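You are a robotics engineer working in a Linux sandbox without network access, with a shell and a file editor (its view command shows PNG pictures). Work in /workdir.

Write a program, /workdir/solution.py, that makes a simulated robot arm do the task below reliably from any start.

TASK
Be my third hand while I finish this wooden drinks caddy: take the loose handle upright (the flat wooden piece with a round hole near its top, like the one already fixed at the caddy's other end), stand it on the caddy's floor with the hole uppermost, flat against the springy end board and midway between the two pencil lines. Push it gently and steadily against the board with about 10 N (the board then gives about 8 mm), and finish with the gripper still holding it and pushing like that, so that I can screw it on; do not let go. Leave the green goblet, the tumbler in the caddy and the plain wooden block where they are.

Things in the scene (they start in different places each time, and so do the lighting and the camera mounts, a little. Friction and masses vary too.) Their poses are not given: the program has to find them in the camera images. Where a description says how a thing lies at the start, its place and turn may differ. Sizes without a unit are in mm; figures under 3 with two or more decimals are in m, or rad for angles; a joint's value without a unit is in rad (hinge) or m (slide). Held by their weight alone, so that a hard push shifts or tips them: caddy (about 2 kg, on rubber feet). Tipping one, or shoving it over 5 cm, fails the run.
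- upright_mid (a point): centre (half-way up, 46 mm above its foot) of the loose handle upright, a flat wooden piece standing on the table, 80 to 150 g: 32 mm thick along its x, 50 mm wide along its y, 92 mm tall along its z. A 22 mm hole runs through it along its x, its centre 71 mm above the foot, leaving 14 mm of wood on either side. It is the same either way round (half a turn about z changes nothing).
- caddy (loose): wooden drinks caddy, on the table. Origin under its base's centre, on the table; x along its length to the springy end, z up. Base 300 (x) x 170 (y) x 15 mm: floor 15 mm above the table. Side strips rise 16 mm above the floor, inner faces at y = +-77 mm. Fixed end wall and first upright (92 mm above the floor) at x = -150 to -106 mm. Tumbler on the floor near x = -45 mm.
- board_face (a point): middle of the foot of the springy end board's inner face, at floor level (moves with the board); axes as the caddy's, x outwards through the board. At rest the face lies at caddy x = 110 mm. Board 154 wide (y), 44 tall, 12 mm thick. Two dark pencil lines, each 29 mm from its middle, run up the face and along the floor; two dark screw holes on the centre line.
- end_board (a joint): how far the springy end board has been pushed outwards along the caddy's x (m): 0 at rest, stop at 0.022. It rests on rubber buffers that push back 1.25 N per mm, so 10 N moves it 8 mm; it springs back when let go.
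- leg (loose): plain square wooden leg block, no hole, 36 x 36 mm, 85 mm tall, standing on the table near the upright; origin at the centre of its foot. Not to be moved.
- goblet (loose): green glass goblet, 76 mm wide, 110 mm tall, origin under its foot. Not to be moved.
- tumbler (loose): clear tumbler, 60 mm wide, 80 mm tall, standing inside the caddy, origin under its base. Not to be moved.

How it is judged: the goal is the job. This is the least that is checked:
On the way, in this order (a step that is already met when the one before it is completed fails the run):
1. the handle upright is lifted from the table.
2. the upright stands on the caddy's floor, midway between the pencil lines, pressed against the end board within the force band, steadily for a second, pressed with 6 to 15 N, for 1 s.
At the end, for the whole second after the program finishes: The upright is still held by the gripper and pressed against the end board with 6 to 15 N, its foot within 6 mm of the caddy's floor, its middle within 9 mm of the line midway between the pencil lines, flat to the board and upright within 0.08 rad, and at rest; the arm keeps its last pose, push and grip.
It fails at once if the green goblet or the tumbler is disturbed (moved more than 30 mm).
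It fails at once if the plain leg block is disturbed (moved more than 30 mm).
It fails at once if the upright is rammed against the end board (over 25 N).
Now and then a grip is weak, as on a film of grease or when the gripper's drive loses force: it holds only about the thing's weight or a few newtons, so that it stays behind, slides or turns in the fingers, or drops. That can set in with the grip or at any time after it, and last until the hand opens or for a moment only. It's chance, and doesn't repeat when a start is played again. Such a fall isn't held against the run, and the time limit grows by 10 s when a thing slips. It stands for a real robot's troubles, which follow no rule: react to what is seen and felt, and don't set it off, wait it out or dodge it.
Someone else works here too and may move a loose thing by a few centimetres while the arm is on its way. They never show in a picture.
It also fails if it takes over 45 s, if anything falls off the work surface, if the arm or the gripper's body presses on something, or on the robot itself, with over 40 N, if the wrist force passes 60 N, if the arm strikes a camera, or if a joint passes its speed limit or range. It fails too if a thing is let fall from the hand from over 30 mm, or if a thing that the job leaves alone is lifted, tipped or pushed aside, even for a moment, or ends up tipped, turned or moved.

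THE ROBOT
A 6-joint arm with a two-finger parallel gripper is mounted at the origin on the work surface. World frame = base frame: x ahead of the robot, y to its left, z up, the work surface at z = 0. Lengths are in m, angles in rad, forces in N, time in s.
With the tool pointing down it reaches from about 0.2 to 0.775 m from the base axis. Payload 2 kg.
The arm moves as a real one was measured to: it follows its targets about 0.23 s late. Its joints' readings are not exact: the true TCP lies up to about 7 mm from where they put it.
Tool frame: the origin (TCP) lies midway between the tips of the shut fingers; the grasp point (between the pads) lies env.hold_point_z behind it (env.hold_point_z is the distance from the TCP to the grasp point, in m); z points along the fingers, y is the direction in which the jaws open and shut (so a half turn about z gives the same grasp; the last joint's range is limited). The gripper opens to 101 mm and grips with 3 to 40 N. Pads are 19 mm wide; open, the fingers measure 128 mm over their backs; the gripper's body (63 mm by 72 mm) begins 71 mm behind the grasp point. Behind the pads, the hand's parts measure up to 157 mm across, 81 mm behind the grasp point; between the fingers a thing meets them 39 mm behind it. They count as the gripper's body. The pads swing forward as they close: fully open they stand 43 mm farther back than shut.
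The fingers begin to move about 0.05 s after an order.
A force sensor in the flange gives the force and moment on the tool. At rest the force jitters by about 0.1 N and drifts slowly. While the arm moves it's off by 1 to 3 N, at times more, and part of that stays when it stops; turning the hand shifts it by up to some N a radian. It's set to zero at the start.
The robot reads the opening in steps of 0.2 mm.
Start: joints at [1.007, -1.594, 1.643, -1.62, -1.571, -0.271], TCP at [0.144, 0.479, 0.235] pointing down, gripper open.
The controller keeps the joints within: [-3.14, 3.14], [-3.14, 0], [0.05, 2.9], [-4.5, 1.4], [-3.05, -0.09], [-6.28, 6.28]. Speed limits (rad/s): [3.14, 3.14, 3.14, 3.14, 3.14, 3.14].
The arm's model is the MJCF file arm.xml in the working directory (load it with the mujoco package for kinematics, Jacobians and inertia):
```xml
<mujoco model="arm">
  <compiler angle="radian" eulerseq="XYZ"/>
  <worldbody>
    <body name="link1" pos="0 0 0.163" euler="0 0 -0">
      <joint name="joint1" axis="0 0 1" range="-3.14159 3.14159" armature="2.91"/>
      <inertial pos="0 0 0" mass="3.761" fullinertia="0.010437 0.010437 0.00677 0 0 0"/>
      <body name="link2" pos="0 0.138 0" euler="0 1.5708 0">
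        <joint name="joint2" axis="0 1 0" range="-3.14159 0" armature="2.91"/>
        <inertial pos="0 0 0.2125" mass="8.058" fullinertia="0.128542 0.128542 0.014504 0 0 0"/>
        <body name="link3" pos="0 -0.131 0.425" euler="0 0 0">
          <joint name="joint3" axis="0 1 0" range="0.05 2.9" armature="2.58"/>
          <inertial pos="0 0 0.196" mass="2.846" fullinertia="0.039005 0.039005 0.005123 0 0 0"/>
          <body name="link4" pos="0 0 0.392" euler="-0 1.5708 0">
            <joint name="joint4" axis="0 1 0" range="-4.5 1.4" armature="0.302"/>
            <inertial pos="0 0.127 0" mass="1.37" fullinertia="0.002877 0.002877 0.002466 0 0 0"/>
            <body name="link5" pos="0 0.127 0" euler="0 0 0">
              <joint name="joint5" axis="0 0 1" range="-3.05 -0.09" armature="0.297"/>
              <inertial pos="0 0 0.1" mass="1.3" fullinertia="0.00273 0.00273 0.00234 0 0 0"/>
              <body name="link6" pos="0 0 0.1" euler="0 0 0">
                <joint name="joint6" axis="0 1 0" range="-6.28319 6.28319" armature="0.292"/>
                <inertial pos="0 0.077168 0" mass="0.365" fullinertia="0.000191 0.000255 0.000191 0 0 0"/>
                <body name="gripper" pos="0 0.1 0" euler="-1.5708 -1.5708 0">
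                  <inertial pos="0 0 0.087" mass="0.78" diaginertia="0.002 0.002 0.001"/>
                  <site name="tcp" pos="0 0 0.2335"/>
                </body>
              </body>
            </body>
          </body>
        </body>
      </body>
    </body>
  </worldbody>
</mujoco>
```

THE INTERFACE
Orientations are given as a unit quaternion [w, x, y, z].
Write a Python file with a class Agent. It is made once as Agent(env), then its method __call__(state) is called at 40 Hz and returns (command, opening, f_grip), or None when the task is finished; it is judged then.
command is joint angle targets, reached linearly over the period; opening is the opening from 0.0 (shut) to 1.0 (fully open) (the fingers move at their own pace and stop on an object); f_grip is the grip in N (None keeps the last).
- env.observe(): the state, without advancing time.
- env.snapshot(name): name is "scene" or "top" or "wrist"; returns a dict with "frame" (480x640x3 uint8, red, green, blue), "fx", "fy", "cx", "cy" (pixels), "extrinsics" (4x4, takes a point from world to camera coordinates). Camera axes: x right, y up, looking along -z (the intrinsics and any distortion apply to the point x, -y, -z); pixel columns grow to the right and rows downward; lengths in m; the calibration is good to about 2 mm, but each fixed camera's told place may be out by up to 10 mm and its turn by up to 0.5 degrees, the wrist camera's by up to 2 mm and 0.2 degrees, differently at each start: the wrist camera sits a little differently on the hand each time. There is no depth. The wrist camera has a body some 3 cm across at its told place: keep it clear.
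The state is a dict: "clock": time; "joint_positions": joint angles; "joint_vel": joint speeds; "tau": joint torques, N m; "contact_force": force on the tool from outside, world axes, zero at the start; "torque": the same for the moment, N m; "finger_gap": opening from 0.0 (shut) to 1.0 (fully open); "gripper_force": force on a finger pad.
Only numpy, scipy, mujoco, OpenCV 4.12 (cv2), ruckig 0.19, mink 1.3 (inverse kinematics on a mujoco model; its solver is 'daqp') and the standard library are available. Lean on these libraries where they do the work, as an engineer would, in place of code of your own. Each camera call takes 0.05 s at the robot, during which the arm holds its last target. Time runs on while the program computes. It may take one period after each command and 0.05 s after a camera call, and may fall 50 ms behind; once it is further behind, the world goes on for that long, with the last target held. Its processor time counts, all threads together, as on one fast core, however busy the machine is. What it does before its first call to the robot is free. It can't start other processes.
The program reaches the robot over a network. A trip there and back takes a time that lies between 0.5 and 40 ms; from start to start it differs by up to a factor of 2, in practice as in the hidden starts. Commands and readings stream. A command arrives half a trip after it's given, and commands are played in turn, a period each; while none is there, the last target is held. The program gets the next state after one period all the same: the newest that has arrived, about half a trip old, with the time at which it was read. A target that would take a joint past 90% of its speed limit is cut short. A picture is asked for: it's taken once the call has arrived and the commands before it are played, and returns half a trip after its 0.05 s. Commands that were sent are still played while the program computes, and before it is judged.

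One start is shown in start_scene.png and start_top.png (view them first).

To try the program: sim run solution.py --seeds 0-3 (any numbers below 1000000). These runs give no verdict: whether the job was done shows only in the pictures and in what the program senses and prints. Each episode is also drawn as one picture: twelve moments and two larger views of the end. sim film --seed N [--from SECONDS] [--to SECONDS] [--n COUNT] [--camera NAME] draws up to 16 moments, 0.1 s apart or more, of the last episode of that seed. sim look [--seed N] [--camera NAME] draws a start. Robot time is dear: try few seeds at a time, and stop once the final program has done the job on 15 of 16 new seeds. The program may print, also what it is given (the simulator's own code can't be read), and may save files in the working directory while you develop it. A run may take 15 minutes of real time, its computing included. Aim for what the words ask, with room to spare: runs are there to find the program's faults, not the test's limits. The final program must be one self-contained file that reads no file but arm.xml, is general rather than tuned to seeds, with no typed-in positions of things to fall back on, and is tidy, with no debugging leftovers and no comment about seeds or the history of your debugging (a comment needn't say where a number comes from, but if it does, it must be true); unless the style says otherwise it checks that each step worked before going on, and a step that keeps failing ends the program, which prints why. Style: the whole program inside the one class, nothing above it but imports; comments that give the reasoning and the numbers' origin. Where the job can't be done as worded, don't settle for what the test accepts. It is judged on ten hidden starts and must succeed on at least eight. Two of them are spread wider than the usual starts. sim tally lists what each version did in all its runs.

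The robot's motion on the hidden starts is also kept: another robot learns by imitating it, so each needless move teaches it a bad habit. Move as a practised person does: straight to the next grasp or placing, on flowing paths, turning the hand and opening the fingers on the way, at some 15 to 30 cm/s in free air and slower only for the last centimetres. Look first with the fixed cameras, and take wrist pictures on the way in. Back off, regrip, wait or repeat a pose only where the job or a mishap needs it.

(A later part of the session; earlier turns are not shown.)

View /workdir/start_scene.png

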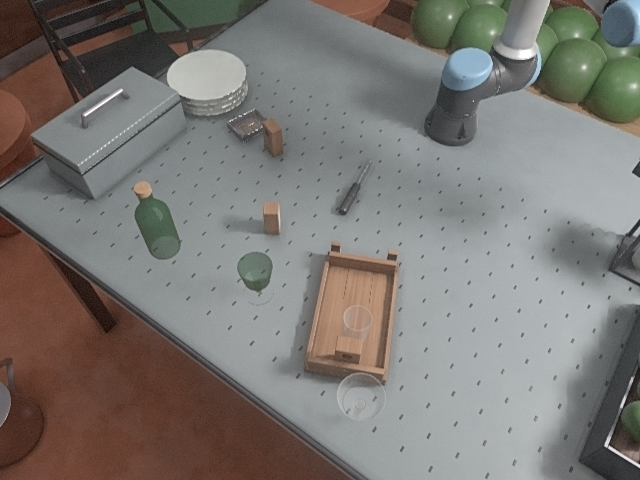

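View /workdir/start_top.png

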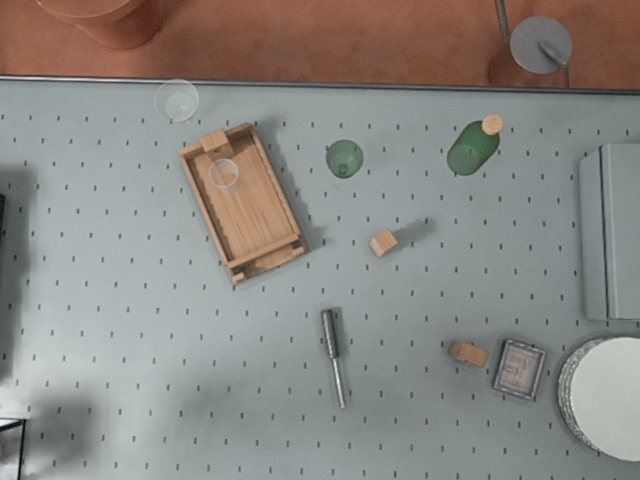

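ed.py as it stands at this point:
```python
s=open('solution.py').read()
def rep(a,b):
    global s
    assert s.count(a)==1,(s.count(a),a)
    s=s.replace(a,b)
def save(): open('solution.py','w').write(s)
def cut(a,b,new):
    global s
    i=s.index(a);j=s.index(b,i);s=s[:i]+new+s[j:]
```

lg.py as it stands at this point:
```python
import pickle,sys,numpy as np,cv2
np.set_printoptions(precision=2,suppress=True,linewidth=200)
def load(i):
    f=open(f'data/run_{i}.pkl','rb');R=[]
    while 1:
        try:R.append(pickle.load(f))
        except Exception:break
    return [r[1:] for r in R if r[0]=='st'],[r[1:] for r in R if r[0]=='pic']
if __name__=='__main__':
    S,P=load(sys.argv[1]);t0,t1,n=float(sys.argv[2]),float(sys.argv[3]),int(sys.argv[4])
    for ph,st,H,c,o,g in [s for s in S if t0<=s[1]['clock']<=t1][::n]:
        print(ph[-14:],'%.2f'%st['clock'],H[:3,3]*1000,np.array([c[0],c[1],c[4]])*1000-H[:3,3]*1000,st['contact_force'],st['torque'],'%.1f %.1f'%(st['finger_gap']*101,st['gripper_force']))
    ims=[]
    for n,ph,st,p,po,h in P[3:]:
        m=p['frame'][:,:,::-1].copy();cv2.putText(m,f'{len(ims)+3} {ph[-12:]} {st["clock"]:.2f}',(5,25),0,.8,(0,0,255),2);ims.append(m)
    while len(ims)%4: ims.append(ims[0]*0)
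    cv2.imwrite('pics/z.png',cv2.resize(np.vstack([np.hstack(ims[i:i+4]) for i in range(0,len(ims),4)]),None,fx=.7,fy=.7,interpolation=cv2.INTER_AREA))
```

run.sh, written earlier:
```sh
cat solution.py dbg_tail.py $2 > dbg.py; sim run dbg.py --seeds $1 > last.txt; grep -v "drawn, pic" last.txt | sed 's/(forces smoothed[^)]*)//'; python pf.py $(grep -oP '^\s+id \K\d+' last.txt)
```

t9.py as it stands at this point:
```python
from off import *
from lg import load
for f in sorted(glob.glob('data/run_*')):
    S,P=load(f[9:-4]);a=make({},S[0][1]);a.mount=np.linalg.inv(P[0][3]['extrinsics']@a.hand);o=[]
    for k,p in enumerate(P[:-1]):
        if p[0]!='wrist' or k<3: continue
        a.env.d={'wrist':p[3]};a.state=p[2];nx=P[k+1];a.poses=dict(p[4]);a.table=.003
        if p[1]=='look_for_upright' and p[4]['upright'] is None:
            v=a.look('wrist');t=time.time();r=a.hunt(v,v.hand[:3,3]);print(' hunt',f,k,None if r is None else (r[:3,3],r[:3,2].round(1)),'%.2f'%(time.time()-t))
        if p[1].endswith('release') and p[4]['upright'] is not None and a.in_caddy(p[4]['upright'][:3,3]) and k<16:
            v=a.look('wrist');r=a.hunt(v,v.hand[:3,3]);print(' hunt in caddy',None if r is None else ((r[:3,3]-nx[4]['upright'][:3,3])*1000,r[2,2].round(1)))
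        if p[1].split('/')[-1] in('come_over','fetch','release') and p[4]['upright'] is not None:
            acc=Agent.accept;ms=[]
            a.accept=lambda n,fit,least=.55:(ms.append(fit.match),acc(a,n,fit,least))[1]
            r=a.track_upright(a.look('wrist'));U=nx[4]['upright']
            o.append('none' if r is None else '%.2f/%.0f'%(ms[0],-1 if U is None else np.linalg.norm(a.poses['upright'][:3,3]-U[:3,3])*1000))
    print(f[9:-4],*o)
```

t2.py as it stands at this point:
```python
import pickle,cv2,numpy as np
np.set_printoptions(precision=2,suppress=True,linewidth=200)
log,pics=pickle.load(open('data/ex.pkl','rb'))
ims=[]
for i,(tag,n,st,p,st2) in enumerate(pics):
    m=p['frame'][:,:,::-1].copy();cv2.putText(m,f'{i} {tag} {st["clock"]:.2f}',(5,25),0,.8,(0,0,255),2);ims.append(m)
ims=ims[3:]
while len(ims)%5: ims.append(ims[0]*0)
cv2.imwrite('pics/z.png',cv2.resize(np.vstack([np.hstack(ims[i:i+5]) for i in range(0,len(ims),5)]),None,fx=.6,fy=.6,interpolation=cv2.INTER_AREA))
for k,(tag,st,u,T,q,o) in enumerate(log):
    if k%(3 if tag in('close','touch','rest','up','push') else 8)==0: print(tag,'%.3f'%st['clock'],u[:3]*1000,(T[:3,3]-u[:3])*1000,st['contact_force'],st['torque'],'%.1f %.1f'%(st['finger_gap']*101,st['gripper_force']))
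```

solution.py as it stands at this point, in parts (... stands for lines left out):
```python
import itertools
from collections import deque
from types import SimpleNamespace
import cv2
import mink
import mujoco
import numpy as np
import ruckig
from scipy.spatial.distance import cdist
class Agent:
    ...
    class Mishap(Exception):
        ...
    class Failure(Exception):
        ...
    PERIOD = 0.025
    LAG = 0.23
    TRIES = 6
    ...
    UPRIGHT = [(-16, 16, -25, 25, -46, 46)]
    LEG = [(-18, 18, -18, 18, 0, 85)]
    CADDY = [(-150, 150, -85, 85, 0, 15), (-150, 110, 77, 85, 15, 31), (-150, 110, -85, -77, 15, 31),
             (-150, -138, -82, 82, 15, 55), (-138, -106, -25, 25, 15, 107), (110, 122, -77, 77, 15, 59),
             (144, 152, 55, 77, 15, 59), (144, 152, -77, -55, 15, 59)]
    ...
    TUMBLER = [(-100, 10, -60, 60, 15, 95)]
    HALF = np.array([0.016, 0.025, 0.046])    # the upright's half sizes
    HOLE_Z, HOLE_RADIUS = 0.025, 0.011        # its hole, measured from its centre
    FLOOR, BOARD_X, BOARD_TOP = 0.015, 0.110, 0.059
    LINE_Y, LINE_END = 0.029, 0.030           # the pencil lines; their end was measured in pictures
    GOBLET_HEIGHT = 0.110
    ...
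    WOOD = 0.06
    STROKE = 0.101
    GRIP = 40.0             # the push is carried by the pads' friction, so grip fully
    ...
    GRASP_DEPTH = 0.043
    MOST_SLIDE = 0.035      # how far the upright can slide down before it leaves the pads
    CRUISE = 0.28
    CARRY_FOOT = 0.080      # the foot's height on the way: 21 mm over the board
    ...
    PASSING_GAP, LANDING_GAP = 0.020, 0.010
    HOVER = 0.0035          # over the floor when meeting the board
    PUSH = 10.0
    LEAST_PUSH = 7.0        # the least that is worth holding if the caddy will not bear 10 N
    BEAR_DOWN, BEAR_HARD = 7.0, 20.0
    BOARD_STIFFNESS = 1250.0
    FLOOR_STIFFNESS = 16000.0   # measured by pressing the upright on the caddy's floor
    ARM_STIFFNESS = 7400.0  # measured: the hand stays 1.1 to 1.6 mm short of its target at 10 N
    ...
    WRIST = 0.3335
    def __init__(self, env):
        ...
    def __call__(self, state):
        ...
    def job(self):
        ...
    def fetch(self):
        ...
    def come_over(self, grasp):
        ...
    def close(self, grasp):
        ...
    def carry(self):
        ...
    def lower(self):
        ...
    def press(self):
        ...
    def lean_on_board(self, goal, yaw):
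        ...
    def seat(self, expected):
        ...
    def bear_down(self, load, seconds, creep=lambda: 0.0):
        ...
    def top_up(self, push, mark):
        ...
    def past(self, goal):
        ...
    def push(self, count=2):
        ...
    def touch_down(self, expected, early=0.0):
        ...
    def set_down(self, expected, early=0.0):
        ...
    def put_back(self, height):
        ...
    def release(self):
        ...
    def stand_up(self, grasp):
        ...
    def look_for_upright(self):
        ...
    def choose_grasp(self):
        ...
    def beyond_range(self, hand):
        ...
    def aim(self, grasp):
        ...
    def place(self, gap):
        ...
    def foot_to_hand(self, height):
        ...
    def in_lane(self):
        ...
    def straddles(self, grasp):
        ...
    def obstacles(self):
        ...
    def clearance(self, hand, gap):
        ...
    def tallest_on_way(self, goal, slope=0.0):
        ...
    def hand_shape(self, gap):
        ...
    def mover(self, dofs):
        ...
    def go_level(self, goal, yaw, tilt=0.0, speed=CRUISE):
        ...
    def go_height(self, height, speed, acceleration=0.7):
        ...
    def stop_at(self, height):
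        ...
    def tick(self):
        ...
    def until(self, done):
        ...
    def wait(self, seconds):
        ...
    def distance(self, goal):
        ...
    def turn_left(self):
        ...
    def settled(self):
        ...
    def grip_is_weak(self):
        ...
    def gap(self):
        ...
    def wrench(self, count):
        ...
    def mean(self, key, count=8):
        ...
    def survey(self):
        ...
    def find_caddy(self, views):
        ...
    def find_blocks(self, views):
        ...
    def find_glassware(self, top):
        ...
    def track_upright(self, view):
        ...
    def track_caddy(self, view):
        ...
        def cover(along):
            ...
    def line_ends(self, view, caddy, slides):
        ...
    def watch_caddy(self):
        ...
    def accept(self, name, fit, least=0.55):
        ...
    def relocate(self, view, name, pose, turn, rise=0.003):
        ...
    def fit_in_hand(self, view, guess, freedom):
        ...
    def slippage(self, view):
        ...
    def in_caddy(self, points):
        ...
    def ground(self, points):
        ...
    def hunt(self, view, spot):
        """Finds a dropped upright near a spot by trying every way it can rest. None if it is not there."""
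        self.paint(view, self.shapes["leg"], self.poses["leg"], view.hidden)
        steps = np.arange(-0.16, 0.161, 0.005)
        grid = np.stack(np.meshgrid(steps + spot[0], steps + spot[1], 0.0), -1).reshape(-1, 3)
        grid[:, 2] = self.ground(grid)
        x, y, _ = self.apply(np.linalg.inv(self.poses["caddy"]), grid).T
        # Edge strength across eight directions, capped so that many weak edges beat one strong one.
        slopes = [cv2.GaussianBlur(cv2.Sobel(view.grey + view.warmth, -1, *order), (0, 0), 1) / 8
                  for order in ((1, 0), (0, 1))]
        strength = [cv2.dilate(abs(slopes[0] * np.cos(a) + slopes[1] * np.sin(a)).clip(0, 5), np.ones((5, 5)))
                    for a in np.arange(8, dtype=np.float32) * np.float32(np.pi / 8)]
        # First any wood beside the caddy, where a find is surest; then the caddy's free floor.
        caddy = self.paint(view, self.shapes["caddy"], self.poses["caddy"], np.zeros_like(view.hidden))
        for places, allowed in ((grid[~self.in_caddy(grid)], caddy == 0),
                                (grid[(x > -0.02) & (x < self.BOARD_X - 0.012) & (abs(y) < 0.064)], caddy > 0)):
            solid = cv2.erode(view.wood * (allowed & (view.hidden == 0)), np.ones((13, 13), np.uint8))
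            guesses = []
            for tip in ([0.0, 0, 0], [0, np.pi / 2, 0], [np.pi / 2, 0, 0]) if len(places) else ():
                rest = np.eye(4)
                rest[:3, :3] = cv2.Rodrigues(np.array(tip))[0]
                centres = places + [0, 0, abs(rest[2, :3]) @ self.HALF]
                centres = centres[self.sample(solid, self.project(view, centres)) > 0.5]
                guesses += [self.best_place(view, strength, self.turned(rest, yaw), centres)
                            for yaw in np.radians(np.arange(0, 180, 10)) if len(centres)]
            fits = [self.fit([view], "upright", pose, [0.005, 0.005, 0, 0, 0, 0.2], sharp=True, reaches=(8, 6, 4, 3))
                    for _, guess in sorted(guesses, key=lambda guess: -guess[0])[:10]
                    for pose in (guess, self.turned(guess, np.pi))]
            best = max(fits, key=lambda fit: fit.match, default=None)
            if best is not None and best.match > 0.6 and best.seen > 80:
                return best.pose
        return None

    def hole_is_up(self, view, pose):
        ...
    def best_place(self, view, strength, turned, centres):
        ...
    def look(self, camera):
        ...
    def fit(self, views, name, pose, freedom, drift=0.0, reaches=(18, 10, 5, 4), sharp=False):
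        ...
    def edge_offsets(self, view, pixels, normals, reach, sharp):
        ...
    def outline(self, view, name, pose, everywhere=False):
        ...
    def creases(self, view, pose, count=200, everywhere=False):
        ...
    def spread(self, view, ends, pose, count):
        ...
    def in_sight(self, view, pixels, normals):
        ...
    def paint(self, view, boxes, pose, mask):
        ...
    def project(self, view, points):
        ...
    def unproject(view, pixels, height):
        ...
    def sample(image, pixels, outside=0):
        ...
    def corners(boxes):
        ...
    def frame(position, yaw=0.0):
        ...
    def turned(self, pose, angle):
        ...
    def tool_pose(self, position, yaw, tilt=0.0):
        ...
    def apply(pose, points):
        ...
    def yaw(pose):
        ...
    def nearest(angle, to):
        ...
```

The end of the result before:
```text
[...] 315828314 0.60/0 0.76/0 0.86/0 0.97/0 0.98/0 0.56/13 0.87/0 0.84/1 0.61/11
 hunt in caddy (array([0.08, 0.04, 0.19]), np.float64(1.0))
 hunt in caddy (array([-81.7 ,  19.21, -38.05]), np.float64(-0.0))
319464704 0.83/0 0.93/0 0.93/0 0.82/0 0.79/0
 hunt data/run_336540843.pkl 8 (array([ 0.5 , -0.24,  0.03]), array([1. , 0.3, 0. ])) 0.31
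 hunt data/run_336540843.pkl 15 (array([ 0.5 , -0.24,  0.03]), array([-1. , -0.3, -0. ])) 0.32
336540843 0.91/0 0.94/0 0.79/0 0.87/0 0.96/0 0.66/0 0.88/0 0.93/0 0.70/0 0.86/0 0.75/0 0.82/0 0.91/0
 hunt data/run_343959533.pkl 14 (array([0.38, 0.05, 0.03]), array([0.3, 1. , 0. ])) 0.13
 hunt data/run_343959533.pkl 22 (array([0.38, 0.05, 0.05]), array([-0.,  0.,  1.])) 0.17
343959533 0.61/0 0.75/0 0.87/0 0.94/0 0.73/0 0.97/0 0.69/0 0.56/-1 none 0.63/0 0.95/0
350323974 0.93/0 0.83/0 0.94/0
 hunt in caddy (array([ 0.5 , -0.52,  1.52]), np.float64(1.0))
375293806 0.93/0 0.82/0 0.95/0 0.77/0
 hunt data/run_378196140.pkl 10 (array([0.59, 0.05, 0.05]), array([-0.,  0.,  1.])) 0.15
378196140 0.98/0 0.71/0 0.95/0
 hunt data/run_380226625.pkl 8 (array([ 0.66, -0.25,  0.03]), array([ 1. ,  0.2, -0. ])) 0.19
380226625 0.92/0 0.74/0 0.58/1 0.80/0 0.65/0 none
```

```bash
cd /workdir; python - <<'E'
from ed import *
rep("        # First any wood beside the caddy, where a find is surest; then the caddy's free floor.\n","        # The table and the caddy's free floor are searched apart, lest its grain crowd out the table.\n        fits = []\n")
rep('''            fits = [self.fit([view], "upright", pose, [0.005, 0.005, 0, 0, 0, 0.2], sharp=True, reaches=(8, 6, 4, 3))
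                    for _, guess in sorted(guesses, key=lambda guess: -guess[0])[:10]
                    for pose in (guess, self.turned(guess, np.pi))]
            best = max(fits, key=lambda fit: fit.match, default=None)
            if best is not None and best.match > 0.6 and best.seen > 80:
                return best.pose
        return None
''','''            fits += [self.fit([view], "upright", pose, [0.005, 0.005, 0, 0, 0, 0.2], sharp=True, reaches=(8, 6, 4, 3))
                     for _, guess in sorted(guesses, key=lambda guess: -guess[0])[:10]
                     for pose in (guess, self.turned(guess, np.pi))]
        best = max((fit for fit in fits if fit.seen > 100), key=lambda fit: fit.match, default=None)
        return best.pose if best is not None and best.match > 0.6 else None
''')
save()
E
python t9.py | grep hunt;  sh run.sh 22 inj_drop.py; sh run.sh 23 inj_side.py; sh run.sh 19 inj_drop.py; python - <<'E'
import glob,os,cv2,numpy as np
from lg import load
fs=sorted(glob.glob('data/run_*'),key=os.path.getmtime)[-3:]
cv2.imwrite('pics/z.png',np.hstack([[p for p in load(f[9:-4])[1] if p[0]=='wrist'][-1][3]['frame'][:,:,::-1] for f in fs]))
E
```

View /workdir/pics/z.png

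```text
 hunt in caddy (array([ 0.54, -0.03,  0.7 ]), np.float64(1.0))
 hunt in caddy (array([0.02, 0.35, 0.07]), np.float64(1.0))
 hunt in caddy (array([ 0.15, -0.05,  0.14]), np.float64(1.0))
 hunt in caddy (array([0.51, 0.06, 0.65]), np.float64(1.0))
 hunt in caddy (array([ 0.57, -0.54,  1.1 ]), np.float64(1.0))
 hunt in caddy (array([0.38, 0.09, 0.54]), np.float64(1.0))
 hunt in caddy (array([ 0.21, -0.19,  0.45]), np.float64(1.0))
 hunt data/run_310610974.pkl 8 (array([ 0.35, -0.37,  0.02]), array([-0.4, -0.9,  0. ])) 0.25
 hunt data/run_313664753.pkl 8 (array([ 0.5 , -0.24,  0.03]), array([1. , 0.3, 0. ])) 0.30
 hunt data/run_315828314.pkl 10 (array([0.36, 0.05, 0.03]), array([0.4, 0.9, 0. ])) 0.86
 hunt data/run_315828314.pkl 15 (array([0.37, 0.05, 0.03]), array([-0.4, -0.9,  0. ])) 0.14
 hunt in caddy (array([0.08, 0.04, 0.19]), np.float64(1.0))
 hunt in caddy (array([0.14, 0.03, 0.24]), np.float64(1.0))
 hunt data/run_336540843.pkl 8 (array([ 0.5 , -0.24,  0.03]), array([1. , 0.3, 0. ])) 0.31
 hunt data/run_336540843.pkl 15 (array([ 0.5 , -0.24,  0.03]), array([-1. , -0.3, -0. ])) 0.19
 hunt data/run_343959533.pkl 14 (array([0.38, 0.05, 0.03]), array([0.3, 1. , 0. ])) 0.58
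 hunt data/run_343959533.pkl 22 (array([0.38, 0.05, 0.05]), array([-0.,  0.,  1.])) 0.47
 hunt in caddy (array([ 0.5 , -0.52,  1.52]), np.float64(1.0))
 hunt data/run_378196140.pkl 10 (array([0.59, 0.05, 0.05]), array([-0.,  0.,  1.])) 0.70
 hunt data/run_380226625.pkl 8 (array([ 0.66, -0.25,  0.03]), array([ 1. ,  0.2, -0. ])) 0.16
seed 22: ran (23.15 s, 0.53 s of it while the program computed)
  peaks : {'wrist_N': 22.0, 'joint_speed': 0.25}
  printed:
    id 398911748
    7.6 s: the upright slipped out of the fingers; taking it up again.
    The caddy gives way; pushing with 8.9 N instead.
    Holding the upright against the board with 9.8 N.
     (room 50 gap 72 yaw -0.97 tilt 0.00 True) come_over@0.0 [u m0.99 n124 d14 z48.9] [u m0.69 n151 d1 z49.1] [l m0.71 n75 d-1 z0.1] fetch@3.7 [u m0.95 n151 d0 z49.5] [l m0.69 n150 d-1 z0.9] close@4.9 <h m0.72 0.0,0.7,0.3 r0.016> carry@5.2 <h m0.69 -0.2,0.0,-0.0 r0.002> [c m0.81 n82 d11 z-4.4] look_for_upright@7.6 HUNT 0.97s [0.561 0.042 0.05 ] z-axis [-0.  0.  1.] (room 27 gap 72 yaw -0.40 tilt 0.00 True) [u m0.62 n151 d1 z46.4] come_over@8.9 [u m0.84 n151 d2 z50.0] fetch@10.3 [u m0.82 n130 d0 z50.1] close@11.4 <h m0.79 -0.2,0.8,0.8 r0.009> carry@11.8 <h m0.77 0.1,0.0,0.1 r0.006> [c m0.84 n75 d3 z-5.8] [c m0.92 n96 d8 z4.8] [c m0.91 n102 d1 z5.0] <h m0.81 -0.1,-0.0,-0.0 r-0.008> lower@13.7 <h m0.79 0.1,-0.0,0.1 r-0.002> [c m0.93 n81 d0 z4.7] lean_on_board@14.9 seat@17.2 bear_down@18.4 press@20.8 <h m0.78 0.4,0.0,0.0 r0.005> @21.5
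1 run
seed 23: ran (33.67 s, 0.21 s of it while the program computed)
  peaks : {'wrist_N': 14.5, 'joint_speed': 0.76}; upsets: ['upright was moved 27 mm at 3.0 s']
  printed:
    id 402576675
    7.5 s: STAGED topple; taking it up again.
    Holding the upright against the board with 9.7 N.
     (room 12 gap 54 yaw 0.22 tilt 0.00 False) come_over@0.0 [u m0.92 n151 d29 z47.4] [l m0.91 n151 d5 z-1.2] (room 23 gap 54 yaw 0.19 tilt 0.00 False) [u m0.74 n151 d3 z49.0] [l m0.66 n120 d-1 z-1.6] fetch@4.0 [u m0.56 n131 d1 z48.9] close@5.1 <h m0.71 1.3,-0.1,-1.4 r-0.002> fetch@5.4 look_for_upright@7.5 HUNT 0.38s [ 0.647 -0.247  0.025] z-axis [-0.99 -0.17  0.  ] [u m0.84 n151 d3 z25.0] [l m0.94 n151 d2 z-2.6] (room 16 gap 54 yaw 0.17 tilt -0.35 False) come_over@11.2 [u m0.82 n151 d3 z25.0] [l m0.97 n104 d1 z-1.8] [u m0.70 n151 d3 z25.0] [l m0.88 n148 d3 z-0.1] fetch@12.4 [u m0.73 n151 d3 z25.0] close@13.7 <h m0.67 1.1,0.1,-3.8 r-0.010> stand_up@14.0 touch_down@16.8 TOUCH-0.4 release@18.2 [u m0.66 n115 d0 z45.1] stand_up@18.7 (room 5 gap 62 yaw -0.59 tilt -0.00 True) come_over@19.6 [u m0.71 n151 d3 z49.7] [u m0.85 n151 d1 z51.8] fetch@21.5 [u m0.93 n151 d0 z51.8] close@22.7 <h m0.81 0.6,0.9,-0.3 r0.006> carry@23.0 <h m0.80 0.1,0.0,0.1 r0.004> [c m0.88 n105 d5 z3.4] [c m0.90 n97 d3 z7.0] <h m0.80 0.1,-0.0,0.2 r-0.001> lower@25.9 <h m0.79 0.0,-0.0,0.1 r-0.002> [c m0.94 n81 d1 z6.9] lean_on_board@27.1 seat@29.3 bear_down@30.7 press@31.3 <h m0.81 0.2,-0.0,0.2 r0.006> @32.0
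1 run
seed 19: ran (31.32 s, 0.47 s of it while the program computed)
  peaks : {'wrist_N': 15.06, 'joint_speed': 0.59}
  printed:
    id 407536631
    7.3 s: the upright slipped out of the fingers; taking it up again.
    Holding the upright against the board with 9.7 N.
     (room 50 gap 72 yaw -0.05 tilt 0.00 True) come_over@0.0 [u m0.61 n151 d13 z45.1] [u m0.75 n151 d4 z48.1] fetch@3.4 [u m0.86 n151 d2 z46.6] close@4.5 <h m0.83 1.3,-0.3,-3.1 r-0.001> carry@4.9 <h m0.81 0.0,0.0,-0.1 r0.000> [c m0.91 n113 d4 z6.0] look_for_upright@7.3 HUNT 0.92s [0.377 0.05  0.026] z-axis [-0.35 -0.94 -0.  ] [u m0.95 n151 d1 z25.6] [l m0.61 n151 d-1 z-2.7] (room 50 gap 54 yaw 1.22 tilt 0.79 False) come_over@11.0 [u m0.86 n125 d3 z25.6] [u m0.75 n151 d1 z25.6] fetch@12.2 [u m0.65 n133 d2 z25.6] close@13.5 <h m0.73 0.1,-0.4,1.4 r-0.007> stand_up@13.8 touch_down@16.6 TOUCH+3.7 release@17.6 [u m0.80 n141 d1 z50.3] [l m0.73 n151 d-1 z2.5] stand_up@18.1 (room 50 gap 72 yaw 0.16 tilt 0.00 True) come_over@19.0 [u m0.94 n151 d0 z49.5] [u m0.94 n151 d0 z49.2] fetch@20.9 [u m0.93 n151 d1 z47.0] close@22.2 <h m0.80 0.9,-0.2,-2.8 r-0.002> carry@22.5 <h m0.82 -0.1,0.0,-0.2 r-0.004> [c m0.83 n145 d3 z5.3] [c m0.91 n97 d1 z5.8] <h m0.78 -0.2,-0.0,0.2 r-0.004> lower@24.4 <h m0.79 -0.2,-0.0,0.2 r-0.005> [c m0.93 n81 d1 z3.5] lean_on_board@25.7 seat@27.6 bear_down@28.4 press@29.0 <h m0.79 0.1,-0.0,0.2 r0.003> @29.7
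1 run
```

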